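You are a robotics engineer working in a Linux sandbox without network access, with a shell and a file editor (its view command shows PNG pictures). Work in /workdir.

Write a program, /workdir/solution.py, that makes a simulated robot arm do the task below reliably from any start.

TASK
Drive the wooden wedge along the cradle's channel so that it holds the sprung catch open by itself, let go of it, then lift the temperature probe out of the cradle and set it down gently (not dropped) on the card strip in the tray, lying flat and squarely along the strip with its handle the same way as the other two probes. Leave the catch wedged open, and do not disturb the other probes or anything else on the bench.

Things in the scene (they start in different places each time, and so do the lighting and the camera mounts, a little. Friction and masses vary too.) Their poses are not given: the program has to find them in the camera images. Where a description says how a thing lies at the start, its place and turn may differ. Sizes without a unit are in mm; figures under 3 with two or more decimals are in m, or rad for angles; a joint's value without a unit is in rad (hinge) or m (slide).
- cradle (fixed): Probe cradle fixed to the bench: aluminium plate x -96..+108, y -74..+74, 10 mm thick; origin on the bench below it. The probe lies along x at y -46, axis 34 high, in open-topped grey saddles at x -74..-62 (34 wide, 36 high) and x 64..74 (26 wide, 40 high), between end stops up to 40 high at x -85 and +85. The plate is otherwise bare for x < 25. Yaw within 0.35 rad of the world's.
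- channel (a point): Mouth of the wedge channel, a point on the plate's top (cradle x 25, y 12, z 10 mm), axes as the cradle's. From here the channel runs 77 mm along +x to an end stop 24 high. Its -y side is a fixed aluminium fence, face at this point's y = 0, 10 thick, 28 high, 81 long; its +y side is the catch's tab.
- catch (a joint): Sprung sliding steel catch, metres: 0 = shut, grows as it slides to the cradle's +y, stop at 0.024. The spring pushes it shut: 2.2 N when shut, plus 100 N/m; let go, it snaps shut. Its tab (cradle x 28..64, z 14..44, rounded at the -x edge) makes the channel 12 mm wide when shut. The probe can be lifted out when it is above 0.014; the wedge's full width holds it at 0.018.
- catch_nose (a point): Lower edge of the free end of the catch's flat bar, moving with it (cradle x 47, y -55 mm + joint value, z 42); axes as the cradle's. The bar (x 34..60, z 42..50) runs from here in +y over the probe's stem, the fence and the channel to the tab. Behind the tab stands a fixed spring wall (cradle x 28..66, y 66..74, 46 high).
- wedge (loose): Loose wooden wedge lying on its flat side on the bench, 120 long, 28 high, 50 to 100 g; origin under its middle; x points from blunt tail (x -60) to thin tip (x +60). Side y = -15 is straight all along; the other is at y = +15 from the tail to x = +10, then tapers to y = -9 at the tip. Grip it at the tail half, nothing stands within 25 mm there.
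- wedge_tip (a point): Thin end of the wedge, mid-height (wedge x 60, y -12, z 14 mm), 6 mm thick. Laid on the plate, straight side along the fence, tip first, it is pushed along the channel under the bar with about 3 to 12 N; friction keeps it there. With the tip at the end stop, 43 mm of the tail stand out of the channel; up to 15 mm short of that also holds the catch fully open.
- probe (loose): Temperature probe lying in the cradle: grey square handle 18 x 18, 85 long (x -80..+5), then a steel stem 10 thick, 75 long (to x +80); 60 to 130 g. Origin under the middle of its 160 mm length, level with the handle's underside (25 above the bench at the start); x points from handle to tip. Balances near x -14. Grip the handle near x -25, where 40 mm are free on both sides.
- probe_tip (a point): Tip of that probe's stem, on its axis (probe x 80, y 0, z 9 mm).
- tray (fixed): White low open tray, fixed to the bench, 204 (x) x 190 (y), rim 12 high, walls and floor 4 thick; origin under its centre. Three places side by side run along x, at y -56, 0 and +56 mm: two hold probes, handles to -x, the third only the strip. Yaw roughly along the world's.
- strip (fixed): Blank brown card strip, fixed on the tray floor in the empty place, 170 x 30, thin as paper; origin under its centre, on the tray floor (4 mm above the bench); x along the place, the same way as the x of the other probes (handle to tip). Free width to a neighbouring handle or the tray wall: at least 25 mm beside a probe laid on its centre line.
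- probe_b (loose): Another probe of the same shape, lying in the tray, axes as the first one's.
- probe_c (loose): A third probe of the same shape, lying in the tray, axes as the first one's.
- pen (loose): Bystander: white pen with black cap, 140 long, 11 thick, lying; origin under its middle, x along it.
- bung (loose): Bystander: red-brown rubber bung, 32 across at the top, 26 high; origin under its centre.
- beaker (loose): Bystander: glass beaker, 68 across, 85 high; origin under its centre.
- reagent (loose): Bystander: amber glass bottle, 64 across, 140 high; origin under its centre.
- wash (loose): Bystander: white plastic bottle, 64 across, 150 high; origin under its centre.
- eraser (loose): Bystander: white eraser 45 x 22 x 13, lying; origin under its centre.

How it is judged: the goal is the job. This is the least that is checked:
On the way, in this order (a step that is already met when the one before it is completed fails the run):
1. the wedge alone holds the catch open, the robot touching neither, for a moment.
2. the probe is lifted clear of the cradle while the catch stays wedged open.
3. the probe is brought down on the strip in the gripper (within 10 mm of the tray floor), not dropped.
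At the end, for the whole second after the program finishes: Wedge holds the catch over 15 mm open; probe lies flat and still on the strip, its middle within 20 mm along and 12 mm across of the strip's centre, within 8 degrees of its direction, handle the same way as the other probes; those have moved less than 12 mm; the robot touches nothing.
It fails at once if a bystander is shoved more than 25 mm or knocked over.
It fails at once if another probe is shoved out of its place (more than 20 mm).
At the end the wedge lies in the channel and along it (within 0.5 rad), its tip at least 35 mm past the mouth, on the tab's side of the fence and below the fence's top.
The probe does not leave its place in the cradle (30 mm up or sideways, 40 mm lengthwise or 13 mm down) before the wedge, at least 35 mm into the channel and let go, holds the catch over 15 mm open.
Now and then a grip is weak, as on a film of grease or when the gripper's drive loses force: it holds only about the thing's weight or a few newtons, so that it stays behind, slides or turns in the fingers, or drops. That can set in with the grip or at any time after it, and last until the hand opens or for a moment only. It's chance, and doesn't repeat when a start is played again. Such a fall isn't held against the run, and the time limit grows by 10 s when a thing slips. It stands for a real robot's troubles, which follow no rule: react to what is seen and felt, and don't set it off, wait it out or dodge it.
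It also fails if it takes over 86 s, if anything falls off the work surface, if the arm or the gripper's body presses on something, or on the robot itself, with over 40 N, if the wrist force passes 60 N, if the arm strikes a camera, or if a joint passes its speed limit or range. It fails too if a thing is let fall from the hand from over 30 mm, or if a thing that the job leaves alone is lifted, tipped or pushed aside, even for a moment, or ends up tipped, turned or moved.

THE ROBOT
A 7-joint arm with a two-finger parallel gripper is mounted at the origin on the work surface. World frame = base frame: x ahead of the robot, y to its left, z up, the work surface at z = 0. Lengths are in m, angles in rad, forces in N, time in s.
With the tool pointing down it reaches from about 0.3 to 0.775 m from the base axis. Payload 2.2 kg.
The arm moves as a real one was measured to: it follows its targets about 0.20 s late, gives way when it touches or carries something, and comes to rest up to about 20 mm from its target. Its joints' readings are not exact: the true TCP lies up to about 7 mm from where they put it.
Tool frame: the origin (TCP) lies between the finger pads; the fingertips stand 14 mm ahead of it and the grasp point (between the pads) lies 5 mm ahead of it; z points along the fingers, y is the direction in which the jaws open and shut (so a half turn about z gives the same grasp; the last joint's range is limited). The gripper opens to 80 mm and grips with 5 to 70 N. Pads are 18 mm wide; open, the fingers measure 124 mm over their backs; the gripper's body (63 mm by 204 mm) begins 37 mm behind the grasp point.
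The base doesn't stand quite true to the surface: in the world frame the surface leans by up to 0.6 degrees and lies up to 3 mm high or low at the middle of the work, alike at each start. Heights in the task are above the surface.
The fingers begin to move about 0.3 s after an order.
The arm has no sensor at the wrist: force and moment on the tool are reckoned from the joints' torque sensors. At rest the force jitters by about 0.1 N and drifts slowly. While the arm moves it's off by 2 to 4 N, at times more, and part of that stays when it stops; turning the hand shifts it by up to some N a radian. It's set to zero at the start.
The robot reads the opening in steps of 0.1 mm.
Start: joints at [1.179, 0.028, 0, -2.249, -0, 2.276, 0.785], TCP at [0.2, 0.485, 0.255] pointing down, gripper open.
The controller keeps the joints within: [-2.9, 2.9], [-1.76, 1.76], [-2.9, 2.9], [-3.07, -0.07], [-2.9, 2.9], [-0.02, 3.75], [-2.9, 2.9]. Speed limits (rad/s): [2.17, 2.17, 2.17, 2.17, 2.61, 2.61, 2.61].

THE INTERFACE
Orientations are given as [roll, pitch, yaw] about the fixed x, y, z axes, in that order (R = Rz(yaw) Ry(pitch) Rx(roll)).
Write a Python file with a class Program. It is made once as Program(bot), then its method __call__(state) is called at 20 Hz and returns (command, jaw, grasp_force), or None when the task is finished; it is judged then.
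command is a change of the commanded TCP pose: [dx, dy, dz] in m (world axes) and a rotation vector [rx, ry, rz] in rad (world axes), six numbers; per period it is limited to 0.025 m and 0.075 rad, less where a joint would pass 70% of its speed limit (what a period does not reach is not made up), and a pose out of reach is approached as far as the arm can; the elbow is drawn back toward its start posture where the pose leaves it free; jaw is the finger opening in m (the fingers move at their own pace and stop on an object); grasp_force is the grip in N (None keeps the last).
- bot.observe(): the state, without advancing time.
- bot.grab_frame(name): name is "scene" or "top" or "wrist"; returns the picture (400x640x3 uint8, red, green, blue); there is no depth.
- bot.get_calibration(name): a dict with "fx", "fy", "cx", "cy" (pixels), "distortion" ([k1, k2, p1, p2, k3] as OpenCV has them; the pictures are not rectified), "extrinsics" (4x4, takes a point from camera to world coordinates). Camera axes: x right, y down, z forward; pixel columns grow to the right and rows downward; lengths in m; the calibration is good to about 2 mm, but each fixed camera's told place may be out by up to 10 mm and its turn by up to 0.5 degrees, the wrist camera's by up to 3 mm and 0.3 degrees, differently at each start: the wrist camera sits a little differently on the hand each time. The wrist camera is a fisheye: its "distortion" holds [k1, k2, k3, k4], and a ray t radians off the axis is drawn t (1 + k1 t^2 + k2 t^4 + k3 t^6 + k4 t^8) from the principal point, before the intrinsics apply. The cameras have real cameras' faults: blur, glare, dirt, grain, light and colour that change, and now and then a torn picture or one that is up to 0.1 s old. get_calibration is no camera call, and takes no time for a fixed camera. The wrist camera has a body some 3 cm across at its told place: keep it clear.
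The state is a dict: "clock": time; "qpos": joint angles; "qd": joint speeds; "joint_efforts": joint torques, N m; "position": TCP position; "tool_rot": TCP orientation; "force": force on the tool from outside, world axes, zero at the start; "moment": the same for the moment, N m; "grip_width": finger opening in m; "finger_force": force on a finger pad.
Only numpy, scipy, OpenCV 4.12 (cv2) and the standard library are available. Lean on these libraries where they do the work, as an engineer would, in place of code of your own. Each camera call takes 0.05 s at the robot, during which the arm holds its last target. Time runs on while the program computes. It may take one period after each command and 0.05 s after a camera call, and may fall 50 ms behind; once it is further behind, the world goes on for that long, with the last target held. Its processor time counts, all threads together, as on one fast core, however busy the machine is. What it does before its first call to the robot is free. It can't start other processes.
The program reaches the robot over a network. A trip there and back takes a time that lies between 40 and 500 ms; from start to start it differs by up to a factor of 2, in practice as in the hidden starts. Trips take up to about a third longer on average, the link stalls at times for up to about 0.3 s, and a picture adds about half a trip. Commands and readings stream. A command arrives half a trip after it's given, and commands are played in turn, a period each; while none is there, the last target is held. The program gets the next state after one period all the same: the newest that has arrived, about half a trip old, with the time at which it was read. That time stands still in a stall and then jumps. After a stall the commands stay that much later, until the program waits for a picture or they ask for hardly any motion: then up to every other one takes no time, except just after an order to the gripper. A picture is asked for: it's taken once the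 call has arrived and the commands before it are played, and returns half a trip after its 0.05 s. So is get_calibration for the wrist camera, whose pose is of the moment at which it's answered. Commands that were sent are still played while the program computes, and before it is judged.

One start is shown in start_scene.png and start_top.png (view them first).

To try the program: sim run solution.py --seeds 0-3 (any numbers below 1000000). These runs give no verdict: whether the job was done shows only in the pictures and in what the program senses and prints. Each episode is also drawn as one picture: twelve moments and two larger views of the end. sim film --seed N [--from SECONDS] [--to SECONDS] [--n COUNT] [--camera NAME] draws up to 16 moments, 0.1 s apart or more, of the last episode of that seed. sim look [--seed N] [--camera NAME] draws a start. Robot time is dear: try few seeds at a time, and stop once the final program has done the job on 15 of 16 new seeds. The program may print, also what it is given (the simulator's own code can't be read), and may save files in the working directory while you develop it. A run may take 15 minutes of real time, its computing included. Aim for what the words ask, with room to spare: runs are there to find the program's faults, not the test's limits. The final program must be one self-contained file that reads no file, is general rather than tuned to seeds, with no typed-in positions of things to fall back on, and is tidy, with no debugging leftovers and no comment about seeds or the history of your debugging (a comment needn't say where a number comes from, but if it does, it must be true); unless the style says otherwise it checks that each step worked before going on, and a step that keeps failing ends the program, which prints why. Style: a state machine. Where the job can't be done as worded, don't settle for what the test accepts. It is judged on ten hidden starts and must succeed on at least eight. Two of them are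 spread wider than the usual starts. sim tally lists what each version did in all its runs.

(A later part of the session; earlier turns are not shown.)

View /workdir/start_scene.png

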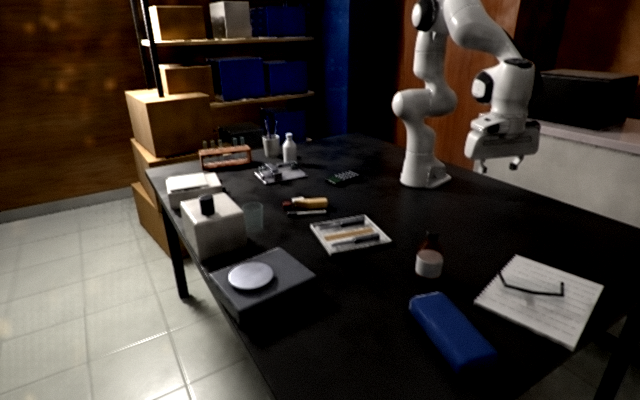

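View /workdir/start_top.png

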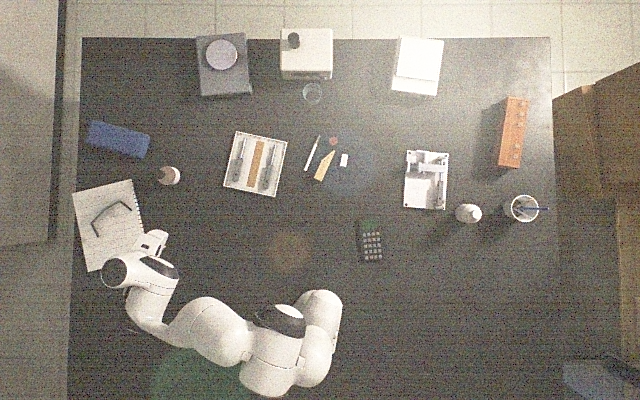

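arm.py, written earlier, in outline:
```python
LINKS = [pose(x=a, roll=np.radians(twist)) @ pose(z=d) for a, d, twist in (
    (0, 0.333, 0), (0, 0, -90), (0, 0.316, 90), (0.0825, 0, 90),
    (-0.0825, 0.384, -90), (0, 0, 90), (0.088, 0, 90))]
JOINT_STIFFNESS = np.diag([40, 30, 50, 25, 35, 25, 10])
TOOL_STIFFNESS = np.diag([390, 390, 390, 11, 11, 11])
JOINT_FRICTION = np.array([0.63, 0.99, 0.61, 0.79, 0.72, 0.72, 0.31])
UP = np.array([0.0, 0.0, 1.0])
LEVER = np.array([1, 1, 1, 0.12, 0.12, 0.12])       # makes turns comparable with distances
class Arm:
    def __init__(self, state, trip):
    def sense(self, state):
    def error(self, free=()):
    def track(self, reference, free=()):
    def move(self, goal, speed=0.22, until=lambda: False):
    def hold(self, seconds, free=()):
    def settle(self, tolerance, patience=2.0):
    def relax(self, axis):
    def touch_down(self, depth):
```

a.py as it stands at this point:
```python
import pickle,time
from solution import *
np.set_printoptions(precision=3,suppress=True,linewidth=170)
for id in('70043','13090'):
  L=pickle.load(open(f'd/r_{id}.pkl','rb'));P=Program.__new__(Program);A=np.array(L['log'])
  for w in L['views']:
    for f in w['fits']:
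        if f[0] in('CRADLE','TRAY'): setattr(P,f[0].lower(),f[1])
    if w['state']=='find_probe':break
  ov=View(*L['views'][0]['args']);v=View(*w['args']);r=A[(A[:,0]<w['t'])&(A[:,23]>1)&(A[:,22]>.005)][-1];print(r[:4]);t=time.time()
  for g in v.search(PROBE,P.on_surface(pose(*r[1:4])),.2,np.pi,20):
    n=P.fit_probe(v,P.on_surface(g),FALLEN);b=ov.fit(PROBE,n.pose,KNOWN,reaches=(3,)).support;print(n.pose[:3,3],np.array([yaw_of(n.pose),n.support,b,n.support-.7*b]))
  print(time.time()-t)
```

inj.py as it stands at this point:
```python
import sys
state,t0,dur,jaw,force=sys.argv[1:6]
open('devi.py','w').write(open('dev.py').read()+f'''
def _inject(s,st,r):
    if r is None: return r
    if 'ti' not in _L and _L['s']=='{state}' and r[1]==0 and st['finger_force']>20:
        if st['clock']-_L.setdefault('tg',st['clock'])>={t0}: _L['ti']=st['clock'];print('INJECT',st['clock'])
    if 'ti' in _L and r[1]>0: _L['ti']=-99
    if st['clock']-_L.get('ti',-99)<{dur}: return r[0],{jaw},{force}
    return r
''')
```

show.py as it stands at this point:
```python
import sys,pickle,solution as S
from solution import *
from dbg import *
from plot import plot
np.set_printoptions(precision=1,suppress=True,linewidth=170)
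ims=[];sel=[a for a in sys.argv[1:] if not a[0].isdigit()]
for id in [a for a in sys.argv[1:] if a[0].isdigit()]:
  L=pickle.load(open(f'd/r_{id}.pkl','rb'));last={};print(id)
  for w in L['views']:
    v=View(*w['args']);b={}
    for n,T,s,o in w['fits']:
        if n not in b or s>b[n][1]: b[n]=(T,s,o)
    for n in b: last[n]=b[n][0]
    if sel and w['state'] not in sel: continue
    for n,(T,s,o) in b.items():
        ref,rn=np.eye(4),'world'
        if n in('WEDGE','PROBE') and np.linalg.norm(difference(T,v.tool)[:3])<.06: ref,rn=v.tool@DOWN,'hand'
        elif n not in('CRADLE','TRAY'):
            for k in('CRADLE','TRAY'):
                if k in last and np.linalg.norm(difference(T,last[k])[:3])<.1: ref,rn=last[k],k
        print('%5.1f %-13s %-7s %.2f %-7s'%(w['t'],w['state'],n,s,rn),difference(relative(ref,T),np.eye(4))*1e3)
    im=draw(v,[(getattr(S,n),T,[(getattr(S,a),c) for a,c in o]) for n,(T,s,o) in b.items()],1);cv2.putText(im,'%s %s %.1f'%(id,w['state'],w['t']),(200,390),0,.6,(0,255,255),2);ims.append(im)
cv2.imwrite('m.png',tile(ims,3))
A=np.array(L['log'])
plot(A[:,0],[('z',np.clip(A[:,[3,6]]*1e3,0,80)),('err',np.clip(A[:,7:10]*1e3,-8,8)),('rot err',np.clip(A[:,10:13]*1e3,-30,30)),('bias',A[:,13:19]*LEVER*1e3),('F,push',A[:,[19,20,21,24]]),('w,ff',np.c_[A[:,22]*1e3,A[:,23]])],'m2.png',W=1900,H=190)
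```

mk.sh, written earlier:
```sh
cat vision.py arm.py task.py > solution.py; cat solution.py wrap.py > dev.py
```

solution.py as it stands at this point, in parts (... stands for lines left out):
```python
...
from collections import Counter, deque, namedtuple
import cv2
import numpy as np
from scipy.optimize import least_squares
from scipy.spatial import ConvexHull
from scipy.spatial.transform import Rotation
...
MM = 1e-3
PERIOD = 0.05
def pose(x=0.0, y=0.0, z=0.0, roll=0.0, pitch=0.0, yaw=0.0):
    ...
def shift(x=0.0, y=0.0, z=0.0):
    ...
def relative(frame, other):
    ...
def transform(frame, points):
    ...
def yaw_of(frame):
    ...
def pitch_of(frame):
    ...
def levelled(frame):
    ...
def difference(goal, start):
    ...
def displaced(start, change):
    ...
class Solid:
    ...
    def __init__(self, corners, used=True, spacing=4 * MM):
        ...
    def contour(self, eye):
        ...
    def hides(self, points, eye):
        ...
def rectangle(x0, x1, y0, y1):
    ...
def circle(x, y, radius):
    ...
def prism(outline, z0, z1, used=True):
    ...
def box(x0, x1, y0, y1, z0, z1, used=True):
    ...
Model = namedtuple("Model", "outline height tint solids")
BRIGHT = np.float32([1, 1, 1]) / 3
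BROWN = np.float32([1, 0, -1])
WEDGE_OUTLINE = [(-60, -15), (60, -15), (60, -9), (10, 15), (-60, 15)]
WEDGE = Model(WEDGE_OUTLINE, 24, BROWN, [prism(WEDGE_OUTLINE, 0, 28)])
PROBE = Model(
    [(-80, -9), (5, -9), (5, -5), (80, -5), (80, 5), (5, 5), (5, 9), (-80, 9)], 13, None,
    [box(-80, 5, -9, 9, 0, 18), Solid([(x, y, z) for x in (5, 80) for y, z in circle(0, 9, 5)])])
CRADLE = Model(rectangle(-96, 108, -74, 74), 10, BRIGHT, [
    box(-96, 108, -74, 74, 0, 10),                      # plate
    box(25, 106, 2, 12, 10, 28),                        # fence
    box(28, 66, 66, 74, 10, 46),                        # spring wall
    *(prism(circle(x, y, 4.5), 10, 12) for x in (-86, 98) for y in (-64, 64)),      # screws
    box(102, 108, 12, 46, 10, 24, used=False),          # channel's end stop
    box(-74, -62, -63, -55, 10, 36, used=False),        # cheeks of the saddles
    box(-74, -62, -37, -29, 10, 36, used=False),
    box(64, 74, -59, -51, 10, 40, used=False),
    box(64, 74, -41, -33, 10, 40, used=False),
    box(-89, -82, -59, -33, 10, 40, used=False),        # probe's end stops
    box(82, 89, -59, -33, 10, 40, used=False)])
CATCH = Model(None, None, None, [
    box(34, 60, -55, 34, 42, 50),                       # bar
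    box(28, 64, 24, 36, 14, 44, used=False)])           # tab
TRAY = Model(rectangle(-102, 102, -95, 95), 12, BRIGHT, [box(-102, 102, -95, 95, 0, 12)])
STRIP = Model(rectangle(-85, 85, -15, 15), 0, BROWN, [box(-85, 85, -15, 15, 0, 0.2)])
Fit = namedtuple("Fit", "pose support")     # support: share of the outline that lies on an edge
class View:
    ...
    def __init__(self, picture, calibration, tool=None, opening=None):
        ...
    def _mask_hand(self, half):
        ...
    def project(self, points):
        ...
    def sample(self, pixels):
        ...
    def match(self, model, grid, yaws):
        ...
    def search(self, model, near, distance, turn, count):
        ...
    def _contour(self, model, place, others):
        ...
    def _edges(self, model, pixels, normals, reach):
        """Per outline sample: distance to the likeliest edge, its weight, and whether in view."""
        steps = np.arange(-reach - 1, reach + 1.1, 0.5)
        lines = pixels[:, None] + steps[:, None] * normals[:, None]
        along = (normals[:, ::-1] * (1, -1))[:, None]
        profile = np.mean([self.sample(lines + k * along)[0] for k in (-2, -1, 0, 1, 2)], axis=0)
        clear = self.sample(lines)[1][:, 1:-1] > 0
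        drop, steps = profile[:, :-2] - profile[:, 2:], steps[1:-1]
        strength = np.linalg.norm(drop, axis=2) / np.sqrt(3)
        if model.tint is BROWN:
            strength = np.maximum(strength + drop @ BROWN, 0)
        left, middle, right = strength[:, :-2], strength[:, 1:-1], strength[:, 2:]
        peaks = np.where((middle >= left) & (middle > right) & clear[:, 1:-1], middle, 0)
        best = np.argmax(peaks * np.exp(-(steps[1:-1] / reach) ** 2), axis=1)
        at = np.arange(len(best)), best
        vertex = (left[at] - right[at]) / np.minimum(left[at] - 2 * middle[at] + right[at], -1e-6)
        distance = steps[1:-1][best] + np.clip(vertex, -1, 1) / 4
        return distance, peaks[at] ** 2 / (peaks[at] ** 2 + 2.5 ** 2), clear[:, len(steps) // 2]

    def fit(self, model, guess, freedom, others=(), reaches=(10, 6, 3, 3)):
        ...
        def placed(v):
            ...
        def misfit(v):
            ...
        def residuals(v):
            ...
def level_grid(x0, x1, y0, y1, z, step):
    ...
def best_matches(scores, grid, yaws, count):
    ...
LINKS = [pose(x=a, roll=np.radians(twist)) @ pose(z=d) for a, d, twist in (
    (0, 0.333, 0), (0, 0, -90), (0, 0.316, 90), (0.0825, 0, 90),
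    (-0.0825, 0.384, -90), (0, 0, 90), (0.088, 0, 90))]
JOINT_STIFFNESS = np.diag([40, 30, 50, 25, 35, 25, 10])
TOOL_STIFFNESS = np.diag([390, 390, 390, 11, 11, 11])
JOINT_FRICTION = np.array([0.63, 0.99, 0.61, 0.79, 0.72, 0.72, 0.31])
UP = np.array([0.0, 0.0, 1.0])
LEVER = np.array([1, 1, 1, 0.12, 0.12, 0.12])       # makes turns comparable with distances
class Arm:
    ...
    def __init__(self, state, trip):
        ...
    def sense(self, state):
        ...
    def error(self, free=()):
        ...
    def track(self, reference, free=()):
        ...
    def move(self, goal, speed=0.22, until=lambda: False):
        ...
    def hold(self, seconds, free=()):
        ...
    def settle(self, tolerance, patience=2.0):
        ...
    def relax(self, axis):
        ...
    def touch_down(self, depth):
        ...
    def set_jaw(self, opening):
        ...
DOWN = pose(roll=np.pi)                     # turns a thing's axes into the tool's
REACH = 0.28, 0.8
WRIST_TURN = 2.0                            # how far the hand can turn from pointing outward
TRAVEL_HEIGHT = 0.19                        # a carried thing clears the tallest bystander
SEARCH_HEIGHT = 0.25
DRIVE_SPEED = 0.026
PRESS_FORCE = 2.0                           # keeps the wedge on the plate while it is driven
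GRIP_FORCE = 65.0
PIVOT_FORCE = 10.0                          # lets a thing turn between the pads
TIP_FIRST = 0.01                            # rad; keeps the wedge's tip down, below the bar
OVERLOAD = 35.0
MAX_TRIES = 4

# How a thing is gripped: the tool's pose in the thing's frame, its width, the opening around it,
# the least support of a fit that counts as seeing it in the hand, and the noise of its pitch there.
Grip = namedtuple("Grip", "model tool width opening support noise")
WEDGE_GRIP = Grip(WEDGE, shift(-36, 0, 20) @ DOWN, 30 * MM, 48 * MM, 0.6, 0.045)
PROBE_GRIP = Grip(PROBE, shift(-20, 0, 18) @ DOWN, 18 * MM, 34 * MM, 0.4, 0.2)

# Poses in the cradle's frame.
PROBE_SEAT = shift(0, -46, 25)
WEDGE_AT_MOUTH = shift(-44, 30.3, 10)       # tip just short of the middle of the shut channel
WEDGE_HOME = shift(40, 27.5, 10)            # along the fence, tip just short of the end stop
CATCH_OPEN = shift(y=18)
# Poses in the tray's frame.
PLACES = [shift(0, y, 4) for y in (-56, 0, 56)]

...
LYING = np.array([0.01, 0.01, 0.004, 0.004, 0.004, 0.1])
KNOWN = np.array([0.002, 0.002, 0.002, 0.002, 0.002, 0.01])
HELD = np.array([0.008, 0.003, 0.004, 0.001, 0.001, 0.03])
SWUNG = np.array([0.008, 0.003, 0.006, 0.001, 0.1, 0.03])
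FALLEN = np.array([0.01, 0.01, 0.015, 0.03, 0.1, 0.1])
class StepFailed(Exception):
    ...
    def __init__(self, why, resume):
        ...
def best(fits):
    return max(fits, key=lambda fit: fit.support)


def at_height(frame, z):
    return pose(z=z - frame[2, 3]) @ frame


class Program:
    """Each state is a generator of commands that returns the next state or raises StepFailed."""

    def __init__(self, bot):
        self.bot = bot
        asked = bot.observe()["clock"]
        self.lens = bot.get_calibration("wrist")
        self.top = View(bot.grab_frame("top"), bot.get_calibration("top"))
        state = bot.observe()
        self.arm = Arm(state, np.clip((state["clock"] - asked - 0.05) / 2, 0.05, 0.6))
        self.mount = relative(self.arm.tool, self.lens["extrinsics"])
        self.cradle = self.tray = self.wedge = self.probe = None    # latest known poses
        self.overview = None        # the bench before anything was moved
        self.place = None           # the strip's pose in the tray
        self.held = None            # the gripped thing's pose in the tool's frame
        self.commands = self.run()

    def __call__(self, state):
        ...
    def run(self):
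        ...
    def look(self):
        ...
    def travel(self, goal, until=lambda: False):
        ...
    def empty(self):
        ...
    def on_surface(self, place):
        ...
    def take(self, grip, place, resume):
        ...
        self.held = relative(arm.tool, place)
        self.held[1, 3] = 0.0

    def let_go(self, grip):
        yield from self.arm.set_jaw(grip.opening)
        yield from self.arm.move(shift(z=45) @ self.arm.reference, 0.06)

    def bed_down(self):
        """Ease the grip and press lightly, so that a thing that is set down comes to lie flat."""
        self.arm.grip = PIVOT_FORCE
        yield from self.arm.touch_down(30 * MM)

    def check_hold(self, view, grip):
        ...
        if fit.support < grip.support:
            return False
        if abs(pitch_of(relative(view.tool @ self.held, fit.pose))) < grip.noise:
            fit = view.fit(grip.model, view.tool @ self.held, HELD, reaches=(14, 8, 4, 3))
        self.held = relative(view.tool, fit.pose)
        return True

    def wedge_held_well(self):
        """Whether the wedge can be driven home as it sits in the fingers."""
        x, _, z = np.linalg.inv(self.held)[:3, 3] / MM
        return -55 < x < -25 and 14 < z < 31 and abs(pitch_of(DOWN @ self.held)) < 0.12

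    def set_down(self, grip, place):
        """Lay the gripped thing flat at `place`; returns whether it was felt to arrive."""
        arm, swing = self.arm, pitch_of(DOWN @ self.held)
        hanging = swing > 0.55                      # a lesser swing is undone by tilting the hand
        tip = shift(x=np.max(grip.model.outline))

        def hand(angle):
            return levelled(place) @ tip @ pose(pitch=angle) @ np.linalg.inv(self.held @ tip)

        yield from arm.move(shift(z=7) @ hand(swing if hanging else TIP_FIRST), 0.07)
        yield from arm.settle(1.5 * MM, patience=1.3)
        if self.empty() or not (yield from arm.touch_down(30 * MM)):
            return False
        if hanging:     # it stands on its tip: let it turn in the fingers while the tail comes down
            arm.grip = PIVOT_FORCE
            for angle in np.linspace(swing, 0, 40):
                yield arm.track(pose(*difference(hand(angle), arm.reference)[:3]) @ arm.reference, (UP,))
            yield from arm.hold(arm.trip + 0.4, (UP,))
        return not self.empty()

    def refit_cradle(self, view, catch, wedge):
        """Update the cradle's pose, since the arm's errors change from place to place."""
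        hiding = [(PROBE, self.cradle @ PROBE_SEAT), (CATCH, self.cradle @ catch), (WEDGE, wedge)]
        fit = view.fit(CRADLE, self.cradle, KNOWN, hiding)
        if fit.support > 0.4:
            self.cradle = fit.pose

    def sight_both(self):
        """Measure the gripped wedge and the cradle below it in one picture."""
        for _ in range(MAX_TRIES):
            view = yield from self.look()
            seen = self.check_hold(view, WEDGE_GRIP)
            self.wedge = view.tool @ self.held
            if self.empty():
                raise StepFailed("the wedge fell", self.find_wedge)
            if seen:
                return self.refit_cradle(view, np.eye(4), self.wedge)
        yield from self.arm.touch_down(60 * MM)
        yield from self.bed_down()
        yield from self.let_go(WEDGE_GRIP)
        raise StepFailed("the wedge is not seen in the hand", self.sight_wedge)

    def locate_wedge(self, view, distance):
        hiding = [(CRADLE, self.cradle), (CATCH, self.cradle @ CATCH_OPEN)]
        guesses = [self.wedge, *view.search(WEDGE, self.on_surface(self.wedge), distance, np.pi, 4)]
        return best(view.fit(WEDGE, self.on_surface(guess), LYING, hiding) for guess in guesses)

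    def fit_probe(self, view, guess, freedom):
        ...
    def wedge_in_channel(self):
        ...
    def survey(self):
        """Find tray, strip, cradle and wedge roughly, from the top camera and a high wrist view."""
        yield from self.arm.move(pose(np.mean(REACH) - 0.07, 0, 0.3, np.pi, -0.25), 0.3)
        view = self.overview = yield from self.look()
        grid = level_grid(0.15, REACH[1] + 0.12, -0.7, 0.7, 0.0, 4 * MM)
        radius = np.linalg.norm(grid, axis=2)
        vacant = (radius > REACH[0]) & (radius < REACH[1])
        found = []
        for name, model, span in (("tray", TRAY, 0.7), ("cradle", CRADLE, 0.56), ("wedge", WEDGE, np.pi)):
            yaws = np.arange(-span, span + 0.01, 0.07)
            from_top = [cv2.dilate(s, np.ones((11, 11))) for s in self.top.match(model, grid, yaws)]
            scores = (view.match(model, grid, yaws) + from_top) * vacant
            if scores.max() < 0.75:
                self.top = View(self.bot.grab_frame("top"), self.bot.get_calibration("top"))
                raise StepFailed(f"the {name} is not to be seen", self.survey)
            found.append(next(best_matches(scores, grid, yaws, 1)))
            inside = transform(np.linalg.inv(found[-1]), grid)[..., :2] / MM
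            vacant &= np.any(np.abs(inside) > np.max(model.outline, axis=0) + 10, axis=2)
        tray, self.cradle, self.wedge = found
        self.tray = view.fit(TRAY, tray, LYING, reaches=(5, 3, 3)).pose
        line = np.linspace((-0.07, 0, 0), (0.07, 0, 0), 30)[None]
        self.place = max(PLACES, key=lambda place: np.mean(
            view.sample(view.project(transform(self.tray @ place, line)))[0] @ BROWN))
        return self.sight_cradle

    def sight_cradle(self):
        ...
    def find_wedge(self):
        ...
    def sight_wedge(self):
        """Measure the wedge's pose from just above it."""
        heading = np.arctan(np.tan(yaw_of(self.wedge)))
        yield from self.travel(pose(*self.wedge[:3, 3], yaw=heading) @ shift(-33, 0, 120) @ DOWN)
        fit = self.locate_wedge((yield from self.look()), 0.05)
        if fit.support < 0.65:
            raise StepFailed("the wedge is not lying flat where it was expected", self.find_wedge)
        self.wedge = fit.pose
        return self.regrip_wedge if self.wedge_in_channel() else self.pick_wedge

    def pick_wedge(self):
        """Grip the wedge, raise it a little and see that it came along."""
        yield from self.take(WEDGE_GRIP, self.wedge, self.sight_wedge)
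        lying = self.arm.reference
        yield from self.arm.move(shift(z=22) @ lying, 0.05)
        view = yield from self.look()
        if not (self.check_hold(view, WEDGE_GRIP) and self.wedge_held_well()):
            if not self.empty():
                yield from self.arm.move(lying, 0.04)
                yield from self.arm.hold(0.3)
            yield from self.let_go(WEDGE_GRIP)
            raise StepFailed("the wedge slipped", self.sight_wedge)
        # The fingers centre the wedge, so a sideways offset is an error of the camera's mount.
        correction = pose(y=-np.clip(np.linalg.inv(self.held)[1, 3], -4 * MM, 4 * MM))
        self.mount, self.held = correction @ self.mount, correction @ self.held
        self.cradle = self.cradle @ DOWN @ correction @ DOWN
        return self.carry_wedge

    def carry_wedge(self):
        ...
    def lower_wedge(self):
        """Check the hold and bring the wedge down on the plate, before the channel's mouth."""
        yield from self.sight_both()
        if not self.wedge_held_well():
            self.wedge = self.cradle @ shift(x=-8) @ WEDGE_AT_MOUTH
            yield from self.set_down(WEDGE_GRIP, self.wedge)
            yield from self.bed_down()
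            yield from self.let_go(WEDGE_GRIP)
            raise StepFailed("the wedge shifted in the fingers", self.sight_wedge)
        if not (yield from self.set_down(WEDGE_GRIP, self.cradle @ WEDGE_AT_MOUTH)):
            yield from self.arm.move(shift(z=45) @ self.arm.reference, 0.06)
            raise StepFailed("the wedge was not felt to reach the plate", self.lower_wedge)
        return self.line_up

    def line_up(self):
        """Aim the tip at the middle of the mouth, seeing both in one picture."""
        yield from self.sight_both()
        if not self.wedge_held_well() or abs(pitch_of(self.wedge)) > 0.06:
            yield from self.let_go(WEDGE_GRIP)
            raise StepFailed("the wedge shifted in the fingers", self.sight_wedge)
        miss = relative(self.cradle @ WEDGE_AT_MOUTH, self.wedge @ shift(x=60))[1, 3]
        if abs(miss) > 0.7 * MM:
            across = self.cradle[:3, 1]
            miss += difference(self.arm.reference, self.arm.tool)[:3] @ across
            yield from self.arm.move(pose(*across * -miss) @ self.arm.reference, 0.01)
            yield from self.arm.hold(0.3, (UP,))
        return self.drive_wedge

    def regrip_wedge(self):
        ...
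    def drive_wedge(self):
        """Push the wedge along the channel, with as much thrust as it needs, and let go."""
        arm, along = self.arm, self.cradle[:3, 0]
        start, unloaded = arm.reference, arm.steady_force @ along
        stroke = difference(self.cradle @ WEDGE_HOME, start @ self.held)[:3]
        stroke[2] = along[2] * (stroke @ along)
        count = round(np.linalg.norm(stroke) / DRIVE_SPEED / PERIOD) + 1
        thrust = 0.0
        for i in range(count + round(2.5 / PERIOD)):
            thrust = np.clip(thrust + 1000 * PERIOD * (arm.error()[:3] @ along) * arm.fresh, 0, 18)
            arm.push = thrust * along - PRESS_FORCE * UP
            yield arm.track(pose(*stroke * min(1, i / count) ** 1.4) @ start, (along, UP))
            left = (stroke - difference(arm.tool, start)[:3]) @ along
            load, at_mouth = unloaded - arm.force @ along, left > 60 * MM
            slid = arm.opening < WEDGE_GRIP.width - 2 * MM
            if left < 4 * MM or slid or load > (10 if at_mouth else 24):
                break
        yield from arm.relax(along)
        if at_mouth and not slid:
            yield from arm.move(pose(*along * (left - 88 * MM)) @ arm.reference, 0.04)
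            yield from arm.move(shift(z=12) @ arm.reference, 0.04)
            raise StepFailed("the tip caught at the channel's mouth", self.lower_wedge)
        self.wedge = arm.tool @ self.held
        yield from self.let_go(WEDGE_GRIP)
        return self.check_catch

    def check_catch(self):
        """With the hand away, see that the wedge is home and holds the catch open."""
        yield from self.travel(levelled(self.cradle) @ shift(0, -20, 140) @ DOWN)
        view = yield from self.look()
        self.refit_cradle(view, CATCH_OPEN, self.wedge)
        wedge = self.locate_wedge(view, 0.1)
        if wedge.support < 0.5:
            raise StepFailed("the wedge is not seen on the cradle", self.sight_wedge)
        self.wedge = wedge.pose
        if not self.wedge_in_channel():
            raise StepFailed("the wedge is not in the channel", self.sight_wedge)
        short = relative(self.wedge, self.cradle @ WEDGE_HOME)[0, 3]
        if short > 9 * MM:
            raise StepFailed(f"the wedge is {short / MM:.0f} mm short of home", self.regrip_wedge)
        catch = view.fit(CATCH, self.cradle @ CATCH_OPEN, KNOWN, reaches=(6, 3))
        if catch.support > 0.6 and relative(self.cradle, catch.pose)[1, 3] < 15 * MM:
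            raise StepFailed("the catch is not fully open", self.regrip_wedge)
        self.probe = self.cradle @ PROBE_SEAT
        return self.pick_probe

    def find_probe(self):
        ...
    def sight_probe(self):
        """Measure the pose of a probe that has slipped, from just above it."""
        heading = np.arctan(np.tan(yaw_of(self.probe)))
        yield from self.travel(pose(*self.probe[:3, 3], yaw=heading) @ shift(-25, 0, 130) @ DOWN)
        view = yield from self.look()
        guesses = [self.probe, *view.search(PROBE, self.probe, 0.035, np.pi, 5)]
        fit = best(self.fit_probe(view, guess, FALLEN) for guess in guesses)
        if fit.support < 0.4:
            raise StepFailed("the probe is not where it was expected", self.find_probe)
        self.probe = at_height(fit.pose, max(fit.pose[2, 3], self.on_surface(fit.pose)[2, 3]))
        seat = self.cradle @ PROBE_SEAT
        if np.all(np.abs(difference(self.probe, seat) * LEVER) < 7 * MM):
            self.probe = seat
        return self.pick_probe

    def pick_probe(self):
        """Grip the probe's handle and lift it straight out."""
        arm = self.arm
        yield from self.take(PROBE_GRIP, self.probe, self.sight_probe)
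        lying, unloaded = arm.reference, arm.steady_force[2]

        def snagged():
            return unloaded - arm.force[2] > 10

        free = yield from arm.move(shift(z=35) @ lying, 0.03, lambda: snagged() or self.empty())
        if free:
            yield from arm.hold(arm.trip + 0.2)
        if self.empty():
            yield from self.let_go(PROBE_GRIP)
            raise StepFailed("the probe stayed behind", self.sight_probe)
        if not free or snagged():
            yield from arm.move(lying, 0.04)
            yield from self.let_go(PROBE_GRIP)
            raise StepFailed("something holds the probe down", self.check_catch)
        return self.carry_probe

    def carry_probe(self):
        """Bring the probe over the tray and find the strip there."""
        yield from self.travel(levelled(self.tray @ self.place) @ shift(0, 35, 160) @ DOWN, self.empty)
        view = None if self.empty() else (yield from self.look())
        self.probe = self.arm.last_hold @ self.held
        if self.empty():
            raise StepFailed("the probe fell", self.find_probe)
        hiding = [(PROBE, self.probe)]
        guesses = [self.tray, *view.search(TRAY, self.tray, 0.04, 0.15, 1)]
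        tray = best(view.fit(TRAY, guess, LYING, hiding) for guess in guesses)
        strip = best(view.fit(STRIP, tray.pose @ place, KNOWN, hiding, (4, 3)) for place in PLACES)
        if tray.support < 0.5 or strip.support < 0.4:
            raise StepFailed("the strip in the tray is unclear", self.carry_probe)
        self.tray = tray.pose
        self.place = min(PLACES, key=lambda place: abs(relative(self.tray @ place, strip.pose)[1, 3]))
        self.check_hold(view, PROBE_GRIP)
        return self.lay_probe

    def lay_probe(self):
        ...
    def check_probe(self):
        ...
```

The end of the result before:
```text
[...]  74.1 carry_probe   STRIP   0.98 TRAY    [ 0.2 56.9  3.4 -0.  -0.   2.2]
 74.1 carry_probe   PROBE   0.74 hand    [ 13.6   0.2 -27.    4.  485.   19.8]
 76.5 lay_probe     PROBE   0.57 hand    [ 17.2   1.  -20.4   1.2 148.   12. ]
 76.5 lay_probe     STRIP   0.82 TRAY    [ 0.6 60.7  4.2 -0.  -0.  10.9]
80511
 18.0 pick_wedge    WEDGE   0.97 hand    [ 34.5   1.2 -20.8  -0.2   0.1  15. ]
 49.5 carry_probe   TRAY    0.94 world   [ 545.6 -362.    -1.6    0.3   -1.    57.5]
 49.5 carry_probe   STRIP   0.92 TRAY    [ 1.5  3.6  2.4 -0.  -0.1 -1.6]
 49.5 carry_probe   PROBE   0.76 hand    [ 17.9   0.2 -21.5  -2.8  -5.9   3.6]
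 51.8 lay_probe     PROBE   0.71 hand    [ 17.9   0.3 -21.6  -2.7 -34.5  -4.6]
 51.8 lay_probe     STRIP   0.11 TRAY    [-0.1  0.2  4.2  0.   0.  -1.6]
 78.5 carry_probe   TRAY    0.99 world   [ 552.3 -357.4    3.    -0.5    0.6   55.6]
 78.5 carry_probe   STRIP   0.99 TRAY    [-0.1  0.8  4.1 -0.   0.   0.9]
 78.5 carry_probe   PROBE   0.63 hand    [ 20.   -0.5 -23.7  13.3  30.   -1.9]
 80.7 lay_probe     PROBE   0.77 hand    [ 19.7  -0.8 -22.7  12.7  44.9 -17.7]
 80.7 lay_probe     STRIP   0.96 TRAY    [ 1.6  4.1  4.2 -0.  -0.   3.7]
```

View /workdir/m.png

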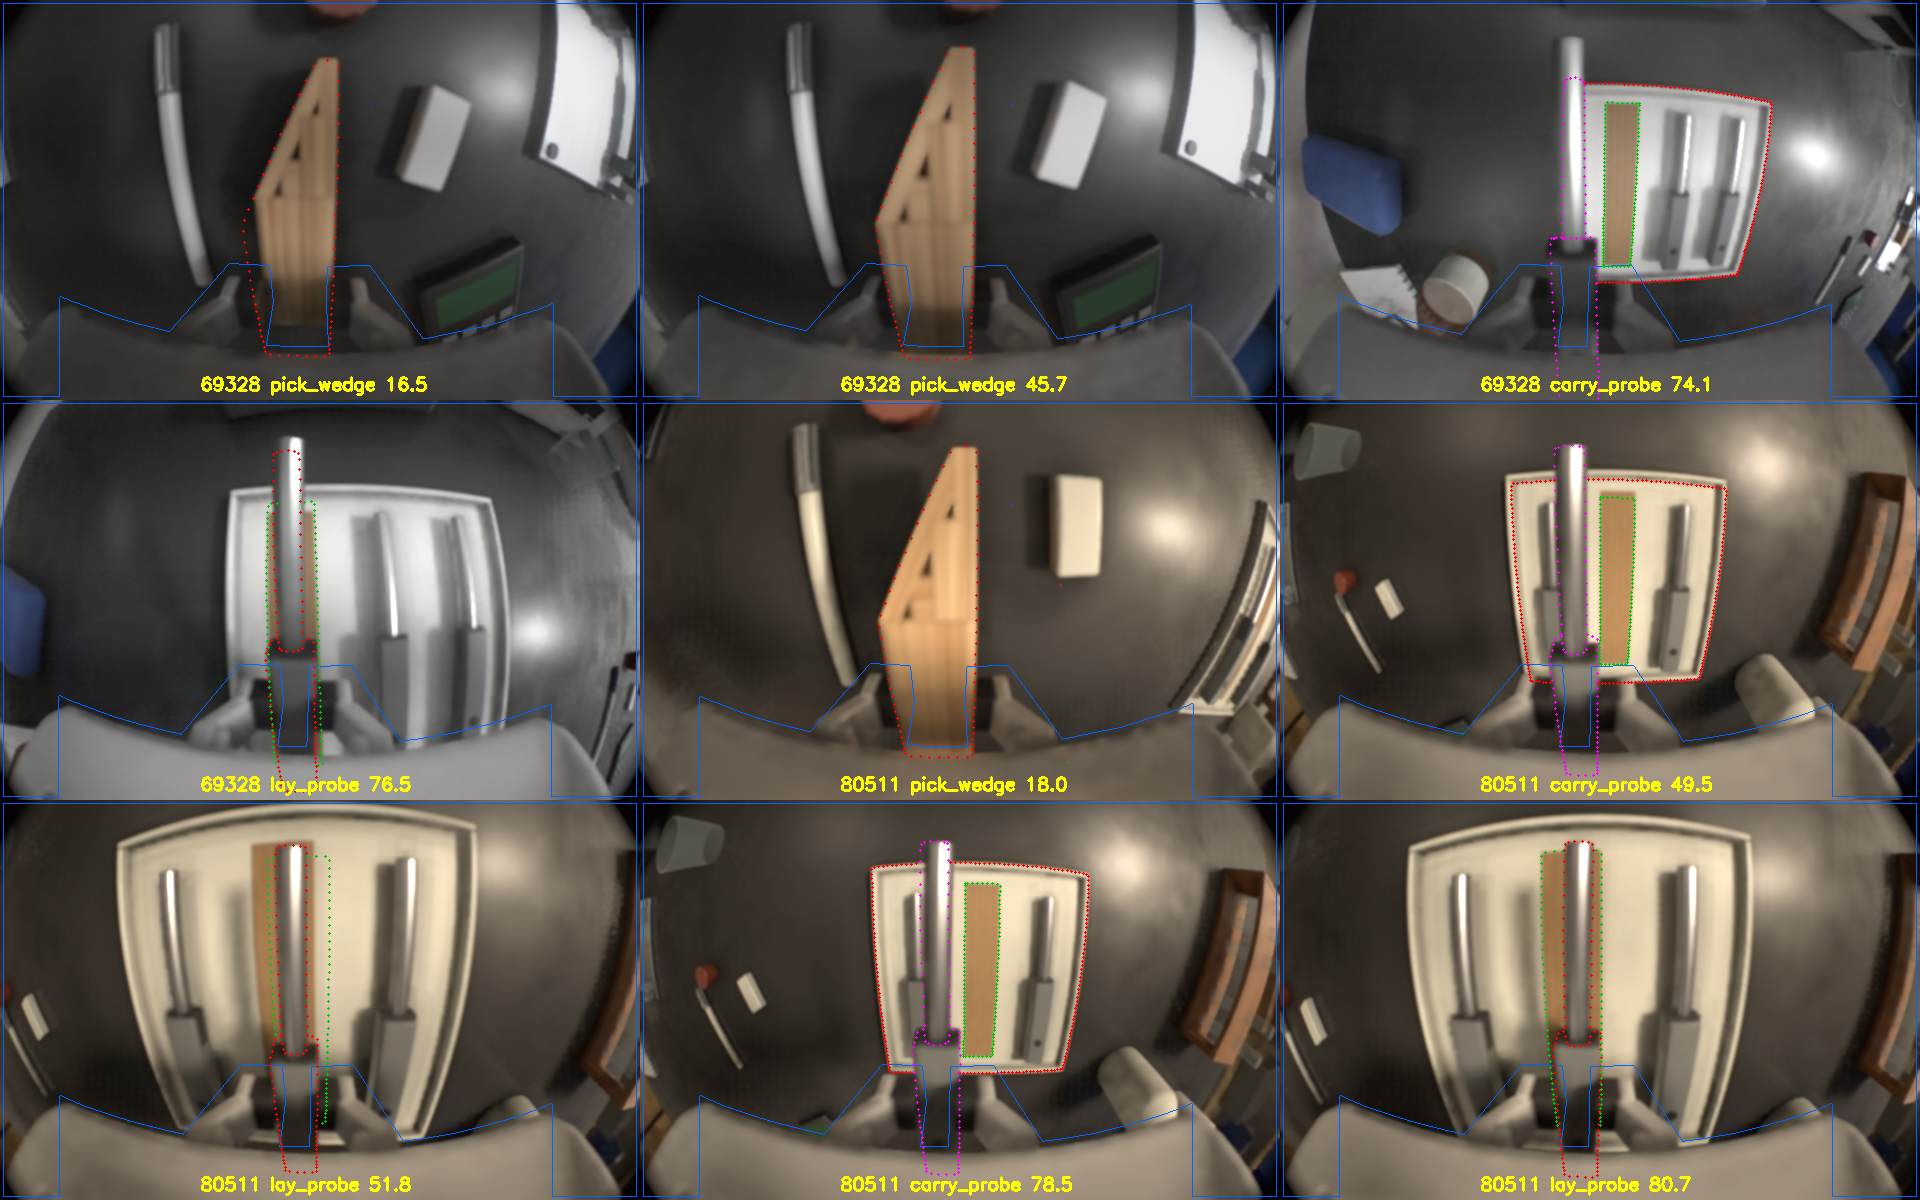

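```bash
cd /workdir; python3 - <<'E'
def rep(a,b):
    global s
    assert a in s,a
    s=s.replace(a,b)
def cut(a,b,new):
    global s
    i=s.index(a);j=s.index(b,i) if b else len(s);s=s[:i]+new+s[j:]
s=open('vision.py').read()
rep("        clear = self.sample(lines)","        if model is TRAY:       # only the rim's outer edge counts, not the bright ones inside it\n            profile = np.maximum.accumulate(profile[:, ::-1], axis=1)[:, ::-1]\n        clear = self.sample(lines)")
open('vision.py','w').write(s)
s=open('task.py').read()
cut("# How a thing is gripped","\n# Poses in the cradle",'''# How a thing is gripped: the tool's pose in the thing's frame, its width, the opening around it.
Grip = namedtuple("Grip", "model tool width opening")
WEDGE_GRIP = Grip(WEDGE, shift(-36, 0, 20) @ DOWN, 30 * MM, 48 * MM)
PROBE_GRIP = Grip(PROBE, shift(-20, 0, 18) @ DOWN, 18 * MM, 34 * MM)
''')
cut("    def bed_down","    def wedge_held_well",'''    def check_hold(self, view):
        """Measure how the wedge sits in the fingers; returns whether it can be driven home so."""
        if self.empty():
            return False
        expected = view.tool @ self.held
        fit = view.fit(WEDGE, expected, SWUNG, reaches=(14, 8, 4, 3))
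        if fit.support < 0.85:
            slips = [shift(z=5) @ pose(pitch=-swing) @ shift(z=-5) for swing in np.arange(0.2, 1.7, 0.2)]
            other = best(view.fit(WEDGE, view.tool @ slip @ self.held, SWUNG, reaches=(20, 10, 4, 3))
                         for slip in slips + [shift(z=8), shift(z=16)])
            if other.support > fit.support + 0.1:
                fit = other
        if fit.support < 0.55:
            return False
        if abs(pitch_of(relative(expected, fit.pose))) < PITCH_NOISE:
            unswung = displaced(expected, difference(fit.pose, expected) * (1, 1, 1, 0, 0, 0))
            fit = view.fit(WEDGE, unswung, HELD)
        self.held = relative(view.tool, fit.pose)
''')
cut("    def wedge_held_well","        x, _, z =","")
rep("def set_down(self, grip, place):","def set_down(self, grip, place, force):")
rep('''returns whether it was felt to arrive."""''','''returns whether it was felt to arrive.

        `force` is the grip for the last millimetres: a light one lets the thing turn to lie flat.
        """''')
rep("        if self.empty() or not (yield from arm.touch_down(30","        arm.grip = force\n        if self.empty() or not (yield from arm.touch_down(30")
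rep("            arm.grip = PIVOT_FORCE\n","")
cut("    def sight_both","    def locate_wedge",'''    def sight_both(self):
        """Measure the gripped wedge and the cradle in one picture; returns whether the hold is good."""
        for _ in range(2):
            view = yield from self.look()
            good = self.check_hold(view)
            self.wedge = view.tool @ self.held
            if self.empty():
                raise StepFailed("the wedge fell", self.find_wedge)
            if good:
                self.refit_cradle(view, np.eye(4), self.wedge)
                return True
        return False

''')
rep("shift(z=22) @ lying, 0.05","shift(z=32) @ lying, 0.06")
rep("if not (self.check_hold(view, WEDGE_GRIP) and self.wedge_held_well()):","if not self.check_hold(view):")
rep("        yield from self.sight_both()\n        if not self.wedge_held_well()","        if not (yield from self.sight_both())")
rep("self.set_down(WEDGE_GRIP, self.wedge)\n            yield from self.bed_down()","self.set_down(WEDGE_GRIP, self.wedge, PIVOT_FORCE)")
rep("self.cradle @ WEDGE_AT_MOUTH)):","self.cradle @ WEDGE_AT_MOUTH, GRIP_FORCE)):")
cut("        catch = view.fit(CATCH","            raise",'''        shut, ajar, wide = (view.fit(CATCH, self.cradle @ slide, KNOWN, reaches=(3, 3)).support
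                            for slide in (shift(), shift(y=9), CATCH_OPEN))
        if max(shut, ajar) > wide + 0.2:
''')
rep("        heading = np.arctan(np.tan(yaw_of(self.probe)))\n        yield from self.travel(pose(*self.probe[:3, 3], yaw=heading) @ shift(-25, 0, 130) @ DOWN)","        yield from self.travel(above(self.probe))")
rep("        heading = np.arctan(np.tan(yaw_of(self.wedge)))\n        yield from self.travel(pose(*self.wedge[:3, 3], yaw=heading) @ shift(-33, 0, 120) @ DOWN)","        yield from self.travel(above(self.wedge))")
rep("class Program:",'''def above(thing):
    """The tool's pose for a close picture of a long thing, whichever way that points."""
    return pose(*thing[:3, 3], yaw=np.arctan(np.tan(yaw_of(thing)))) @ shift(-33, 0, 125) @ DOWN


class Program:''')
rep("0.035, np.pi, 5)","0.035, 0.7, 4)")
cut("        self.probe = at_height(fit.pose, max","        return self.pick_probe",'''        # One picture gives the height poorly, so the likely resting places are preferred.
        seat, flat = self.cradle @ PROBE_SEAT, self.on_surface(fit.pose)
        if np.all(np.abs(difference(fit.pose, seat)) < (0.008, 0.008, 0.01, 0.2, 0.12, 0.07)):
            self.probe = seat
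        else:
            self.probe = flat if fit.pose[2, 3] < flat[2, 3] + 13 * MM else levelled(fit.pose)
''')
cut("        tray = best(view.fit(TRAY, guess",None,'''        tray = best(view.fit(TRAY, guess, LYING, hiding, (16, 10, 6, 3)) for guess in guesses)
        strip = best(view.fit(STRIP, tray.pose @ place, KNOWN, hiding, (8, 4, 3)) for place in PLACES)
        if tray.support < 0.4 or strip.support < 0.4:
            raise StepFailed("the strip in the tray is unclear", self.carry_probe)
        self.tray, self.strip = tray.pose, levelled(strip.pose)
        return self.lay_probe

    def lay_probe(self):
        """Line the probe up with the strip from close by, bring it down by feel and let go."""
        arm = self.arm
        yield from arm.move(shift(z=40) @ self.strip @ PROBE_GRIP.tool, 0.12, self.empty)
        view = yield from self.look()
        close = view.fit(STRIP, self.strip, KNOWN, [(PROBE, view.tool @ self.held)], (18, 10, 4, 3))
        if close.support > 0.5:
            self.strip = self.strip @ pose(y=relative(self.strip, close.pose)[1, 3])
        self.probe = self.strip
        if self.empty() or not (yield from self.set_down(PROBE_GRIP, self.strip, PIVOT_FORCE)):
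            arm.grip = GRIP_FORCE
            yield from arm.move(shift(z=45) @ arm.reference, 0.06)
            raise StepFailed("the probe did not reach the strip in the hand",
                             self.find_probe if self.empty() else self.carry_probe)
        yield from self.let_go(PROBE_GRIP)
        return self.check_probe

    def check_probe(self):
        """See that the probe lies squarely on the strip."""
        yield from self.travel(above(self.strip))
        view = yield from self.look()
        strip = view.fit(TRAY, self.tray, KNOWN, reaches=(16, 10, 6, 3)).pose @ relative(self.tray, self.strip)
        fit = view.fit(PROBE, strip, LYING, reaches=(7, 4, 3, 3))
        if fit.support < 0.5:
            fit = best([fit] + [self.fit_probe(view, guess, LYING)
                                for guess in view.search(PROBE, strip, 0.03, 0.4, 3)])
        if fit.support < 0.35:
            raise StepFailed("the probe is not seen on the strip", self.check_probe)
        self.probe, off = self.on_surface(fit.pose), relative(strip, fit.pose)
        if abs(off[0, 3]) > 14 * MM or abs(off[1, 3]) > 9 * MM or abs(yaw_of(off)) > np.radians(5):
            raise StepFailed("the probe lies askew", self.pick_probe)
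        return None
''')
rep("        strip = view.fit(TRAY, self.tray, KNOWN, reaches=(16, 10, 6, 3)).pose @ relative(self.tray, self.strip)\n","        tray = view.fit(TRAY, self.tray, KNOWN, reaches=(16, 10, 6, 3)).pose\n        strip = min((tray @ place for place in PLACES), key=lambda at: abs(relative(at, self.strip)[1, 3]))\n")
rep("levelled(self.tray @ self.place) @ shift(0, 35","levelled(self.strip) @ shift(0, 35")
cut("        self.place = max(","        return self.sight_cradle","""        self.strip = max((self.tray @ place for place in PLACES),
                         key=lambda at: np.mean(view.sample(view.project(transform(at, line)))[0] @ BROWN))
""")
cut("        self.place = None","        self.held = None","")
rep("self.cradle = self.tray = self.wedge = self.probe = None ","self.cradle = self.tray = self.strip = self.wedge = self.probe = None ")
open('task.py','w').write(s)
E
sh mk.sh; grep -n "self.place\|bed_down\|held_well" solution.py; cat > a.py <<'E'
import pickle,glob
from solution import *
np.set_printoptions(precision=1,suppress=True,linewidth=170)
for f in sorted(glob.glob('d/r_*.pkl')):
  L=pickle.load(open(f,'rb'));o=f[4:9]
  for w in L['views']:
    if w['state']=='carry_probe':
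        v=View(*w['args']);g=[x for x in w['fits'] if x[0]=='TRAY'][0][1];h=[(PROBE,v.tool@np.linalg.inv(PROBE_GRIP.tool))]
        T=v.fit(TRAY,g,LYING,h,(16,10,6,3));S=sorted((v.fit(STRIP,T.pose@p,KNOWN,h,(8,4,3)) for p in PLACES),key=lambda x:-x.support);o+=' tray %.2f strip %.2f/%.2f %s'%(T.support,S[0].support,S[1].support,relative(T.pose,S[0].pose)[:3,3]*1e3)
    if w['state']=='check_catch':
        v=View(*w['args']);o+=' catch '+' '.join('%.2f'%v.fit(CATCH,w['fits'][0][1]@shift(y=y),KNOWN,reaches=(3,3)).support for y in(0,9,18))
  print(o)
E
python3 a.py; rm o.txt; python3 inj.py carry_wedge .5 30 0 5; sed -i 's/shift(-36, 0, 20)/shift(-55, 0, 20)/; s/return -55 < x/return -65 < x/' devi.py; sim run devi.py --seeds 17 | tee o.txt; python3 show.py 80511
```

View /workdir/m.png

```text
03835 catch 0.62 0.73 0.69 tray 0.98 strip 0.99/0.95 [  0.2 -55.2   4.2]
05806 catch 0.58 0.67 0.86 tray 0.97 strip 0.97/0.92 [-0.4 -0.2  3.6]
06344 catch 0.52 0.69 0.74 tray 1.00 strip 0.99/0.61 [  1.3 -55.3   2.9]
13090 catch 0.41 0.59 0.67 tray 0.99 strip 0.94/0.85 [-0.5  0.3  2.6]
29505 catch 0.54 0.63 0.56 tray 0.98 strip 1.00/0.76 [  2.3 -55.2   3.4]
40891 catch 0.59 0.56 0.57 catch 0.51 0.56 0.50
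46647 catch 0.64 0.71 0.78 tray 1.00 strip 1.00/0.49 [  1.  -55.3   3.5]
58563 catch 0.51 0.64 0.70 tray 0.99 strip 0.99/0.81 [ -0.9 -55.5   2.8]
69328 catch 0.48 0.56 0.61 tray 0.99 strip 0.99/0.57 [ 0.4 56.9  3.1]
70043 catch 0.59 0.77 0.78 tray 0.97 strip 0.93/0.61 [ 2.6 56.6  2.5]
78077 catch 0.46 0.63 0.68 tray 1.00 strip 0.99/0.68 [-0.5  0.3  2.9]
78641 catch 0.57 0.61 0.73 tray 1.00 strip 0.99/0.29 [  2.1 -55.4   3.5]
80511 catch 0.37 0.42 0.48 tray 0.99 strip 0.99/0.74 [-0.1  0.9  4.7] tray 0.99 strip 0.99/0.76 [-0.2  0.8  3.6]
90199 catch 0.48 0.42 0.41 catch 0.26 0.43 0.45 tray 0.99 strip 0.98/0.60 [ -3.8 -55.3   4.1]
97063 catch 0.67 0.72 0.80 tray 0.99 strip 0.99/0.80 [ 2.1 57.1  2.3]
99562 catch 0.41 0.65 0.57 tray 0.96 strip 1.00/0.49 [ -1.9 -54.8   4.4]
seed 17: stopped at 18.27 s: the program stopped with an error, or used up its computing time (18.27 s, 0.53 s of it while the program computed)
  peaks (forces smoothed over 0.04 s; joint_speed as a share of its limit): {'wrist_N': 1.17, 'joint_speed': 0.42}
  printed:
    Traceback (most recent call last):
      File "/workdir/devi.py", line 979, in __call__
        try: r=super().__call__(st)
               ~~~~~~~~~~~~~~~~^^^^
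      File "/workdir/devi.py", line 533, in __call__
        return next(self.commands, None)
      File "/workdir/devi.py", line 539, in run
        state = yield from state()
                ^^^^^^^^^^^^^^^^^^
      File "/workdir/devi.py", line 990, in g
        _L['s']=f.__name__;_L['t0']=s.arm.clock;_L['seq'].append('%s@%.1f'%(f.__name__,s.arm.clock));return (yield from f(s))
                                                                                                             ^^^^^^^^^^^^^^^
      File "/workdir/devi.py", line 757, in pick_wedge
        if not self.check_hold(view):
               ~~~~~~~~~~~~~~~^^^^^^
      File "/workdir/devi.py", line 622, in check_hold
        if abs(pitch_of(relative(expected, fit.pose))) < PITCH_NOISE:
                                                         ^^^^^^^^^^^
    NameError: name 'PITCH_NOISE' is not defined
    id 80511 trip 0.28
seed 17 drawn, picture: /workdir/pics/film_30_17.png
1 run
80511
  3.9 survey        TRAY    0.96 world   [ 548.9 -368.6   -3.8   -3.1   -0.9   50.2]
  7.3 sight_cradle  CRADLE  0.91 world   [ 588.9  329.8    2.7   -1.6   -4.2 -114.1]
 11.3 sight_wedge   WEDGE   0.98 world   [464.8 -36.4   5.   -0.    0.1 387.6]
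 18.1 pick_wedge    WEDGE   0.99 hand    [ 52.6   0.4 -24.5  -0.2  53.   -2.6]
```

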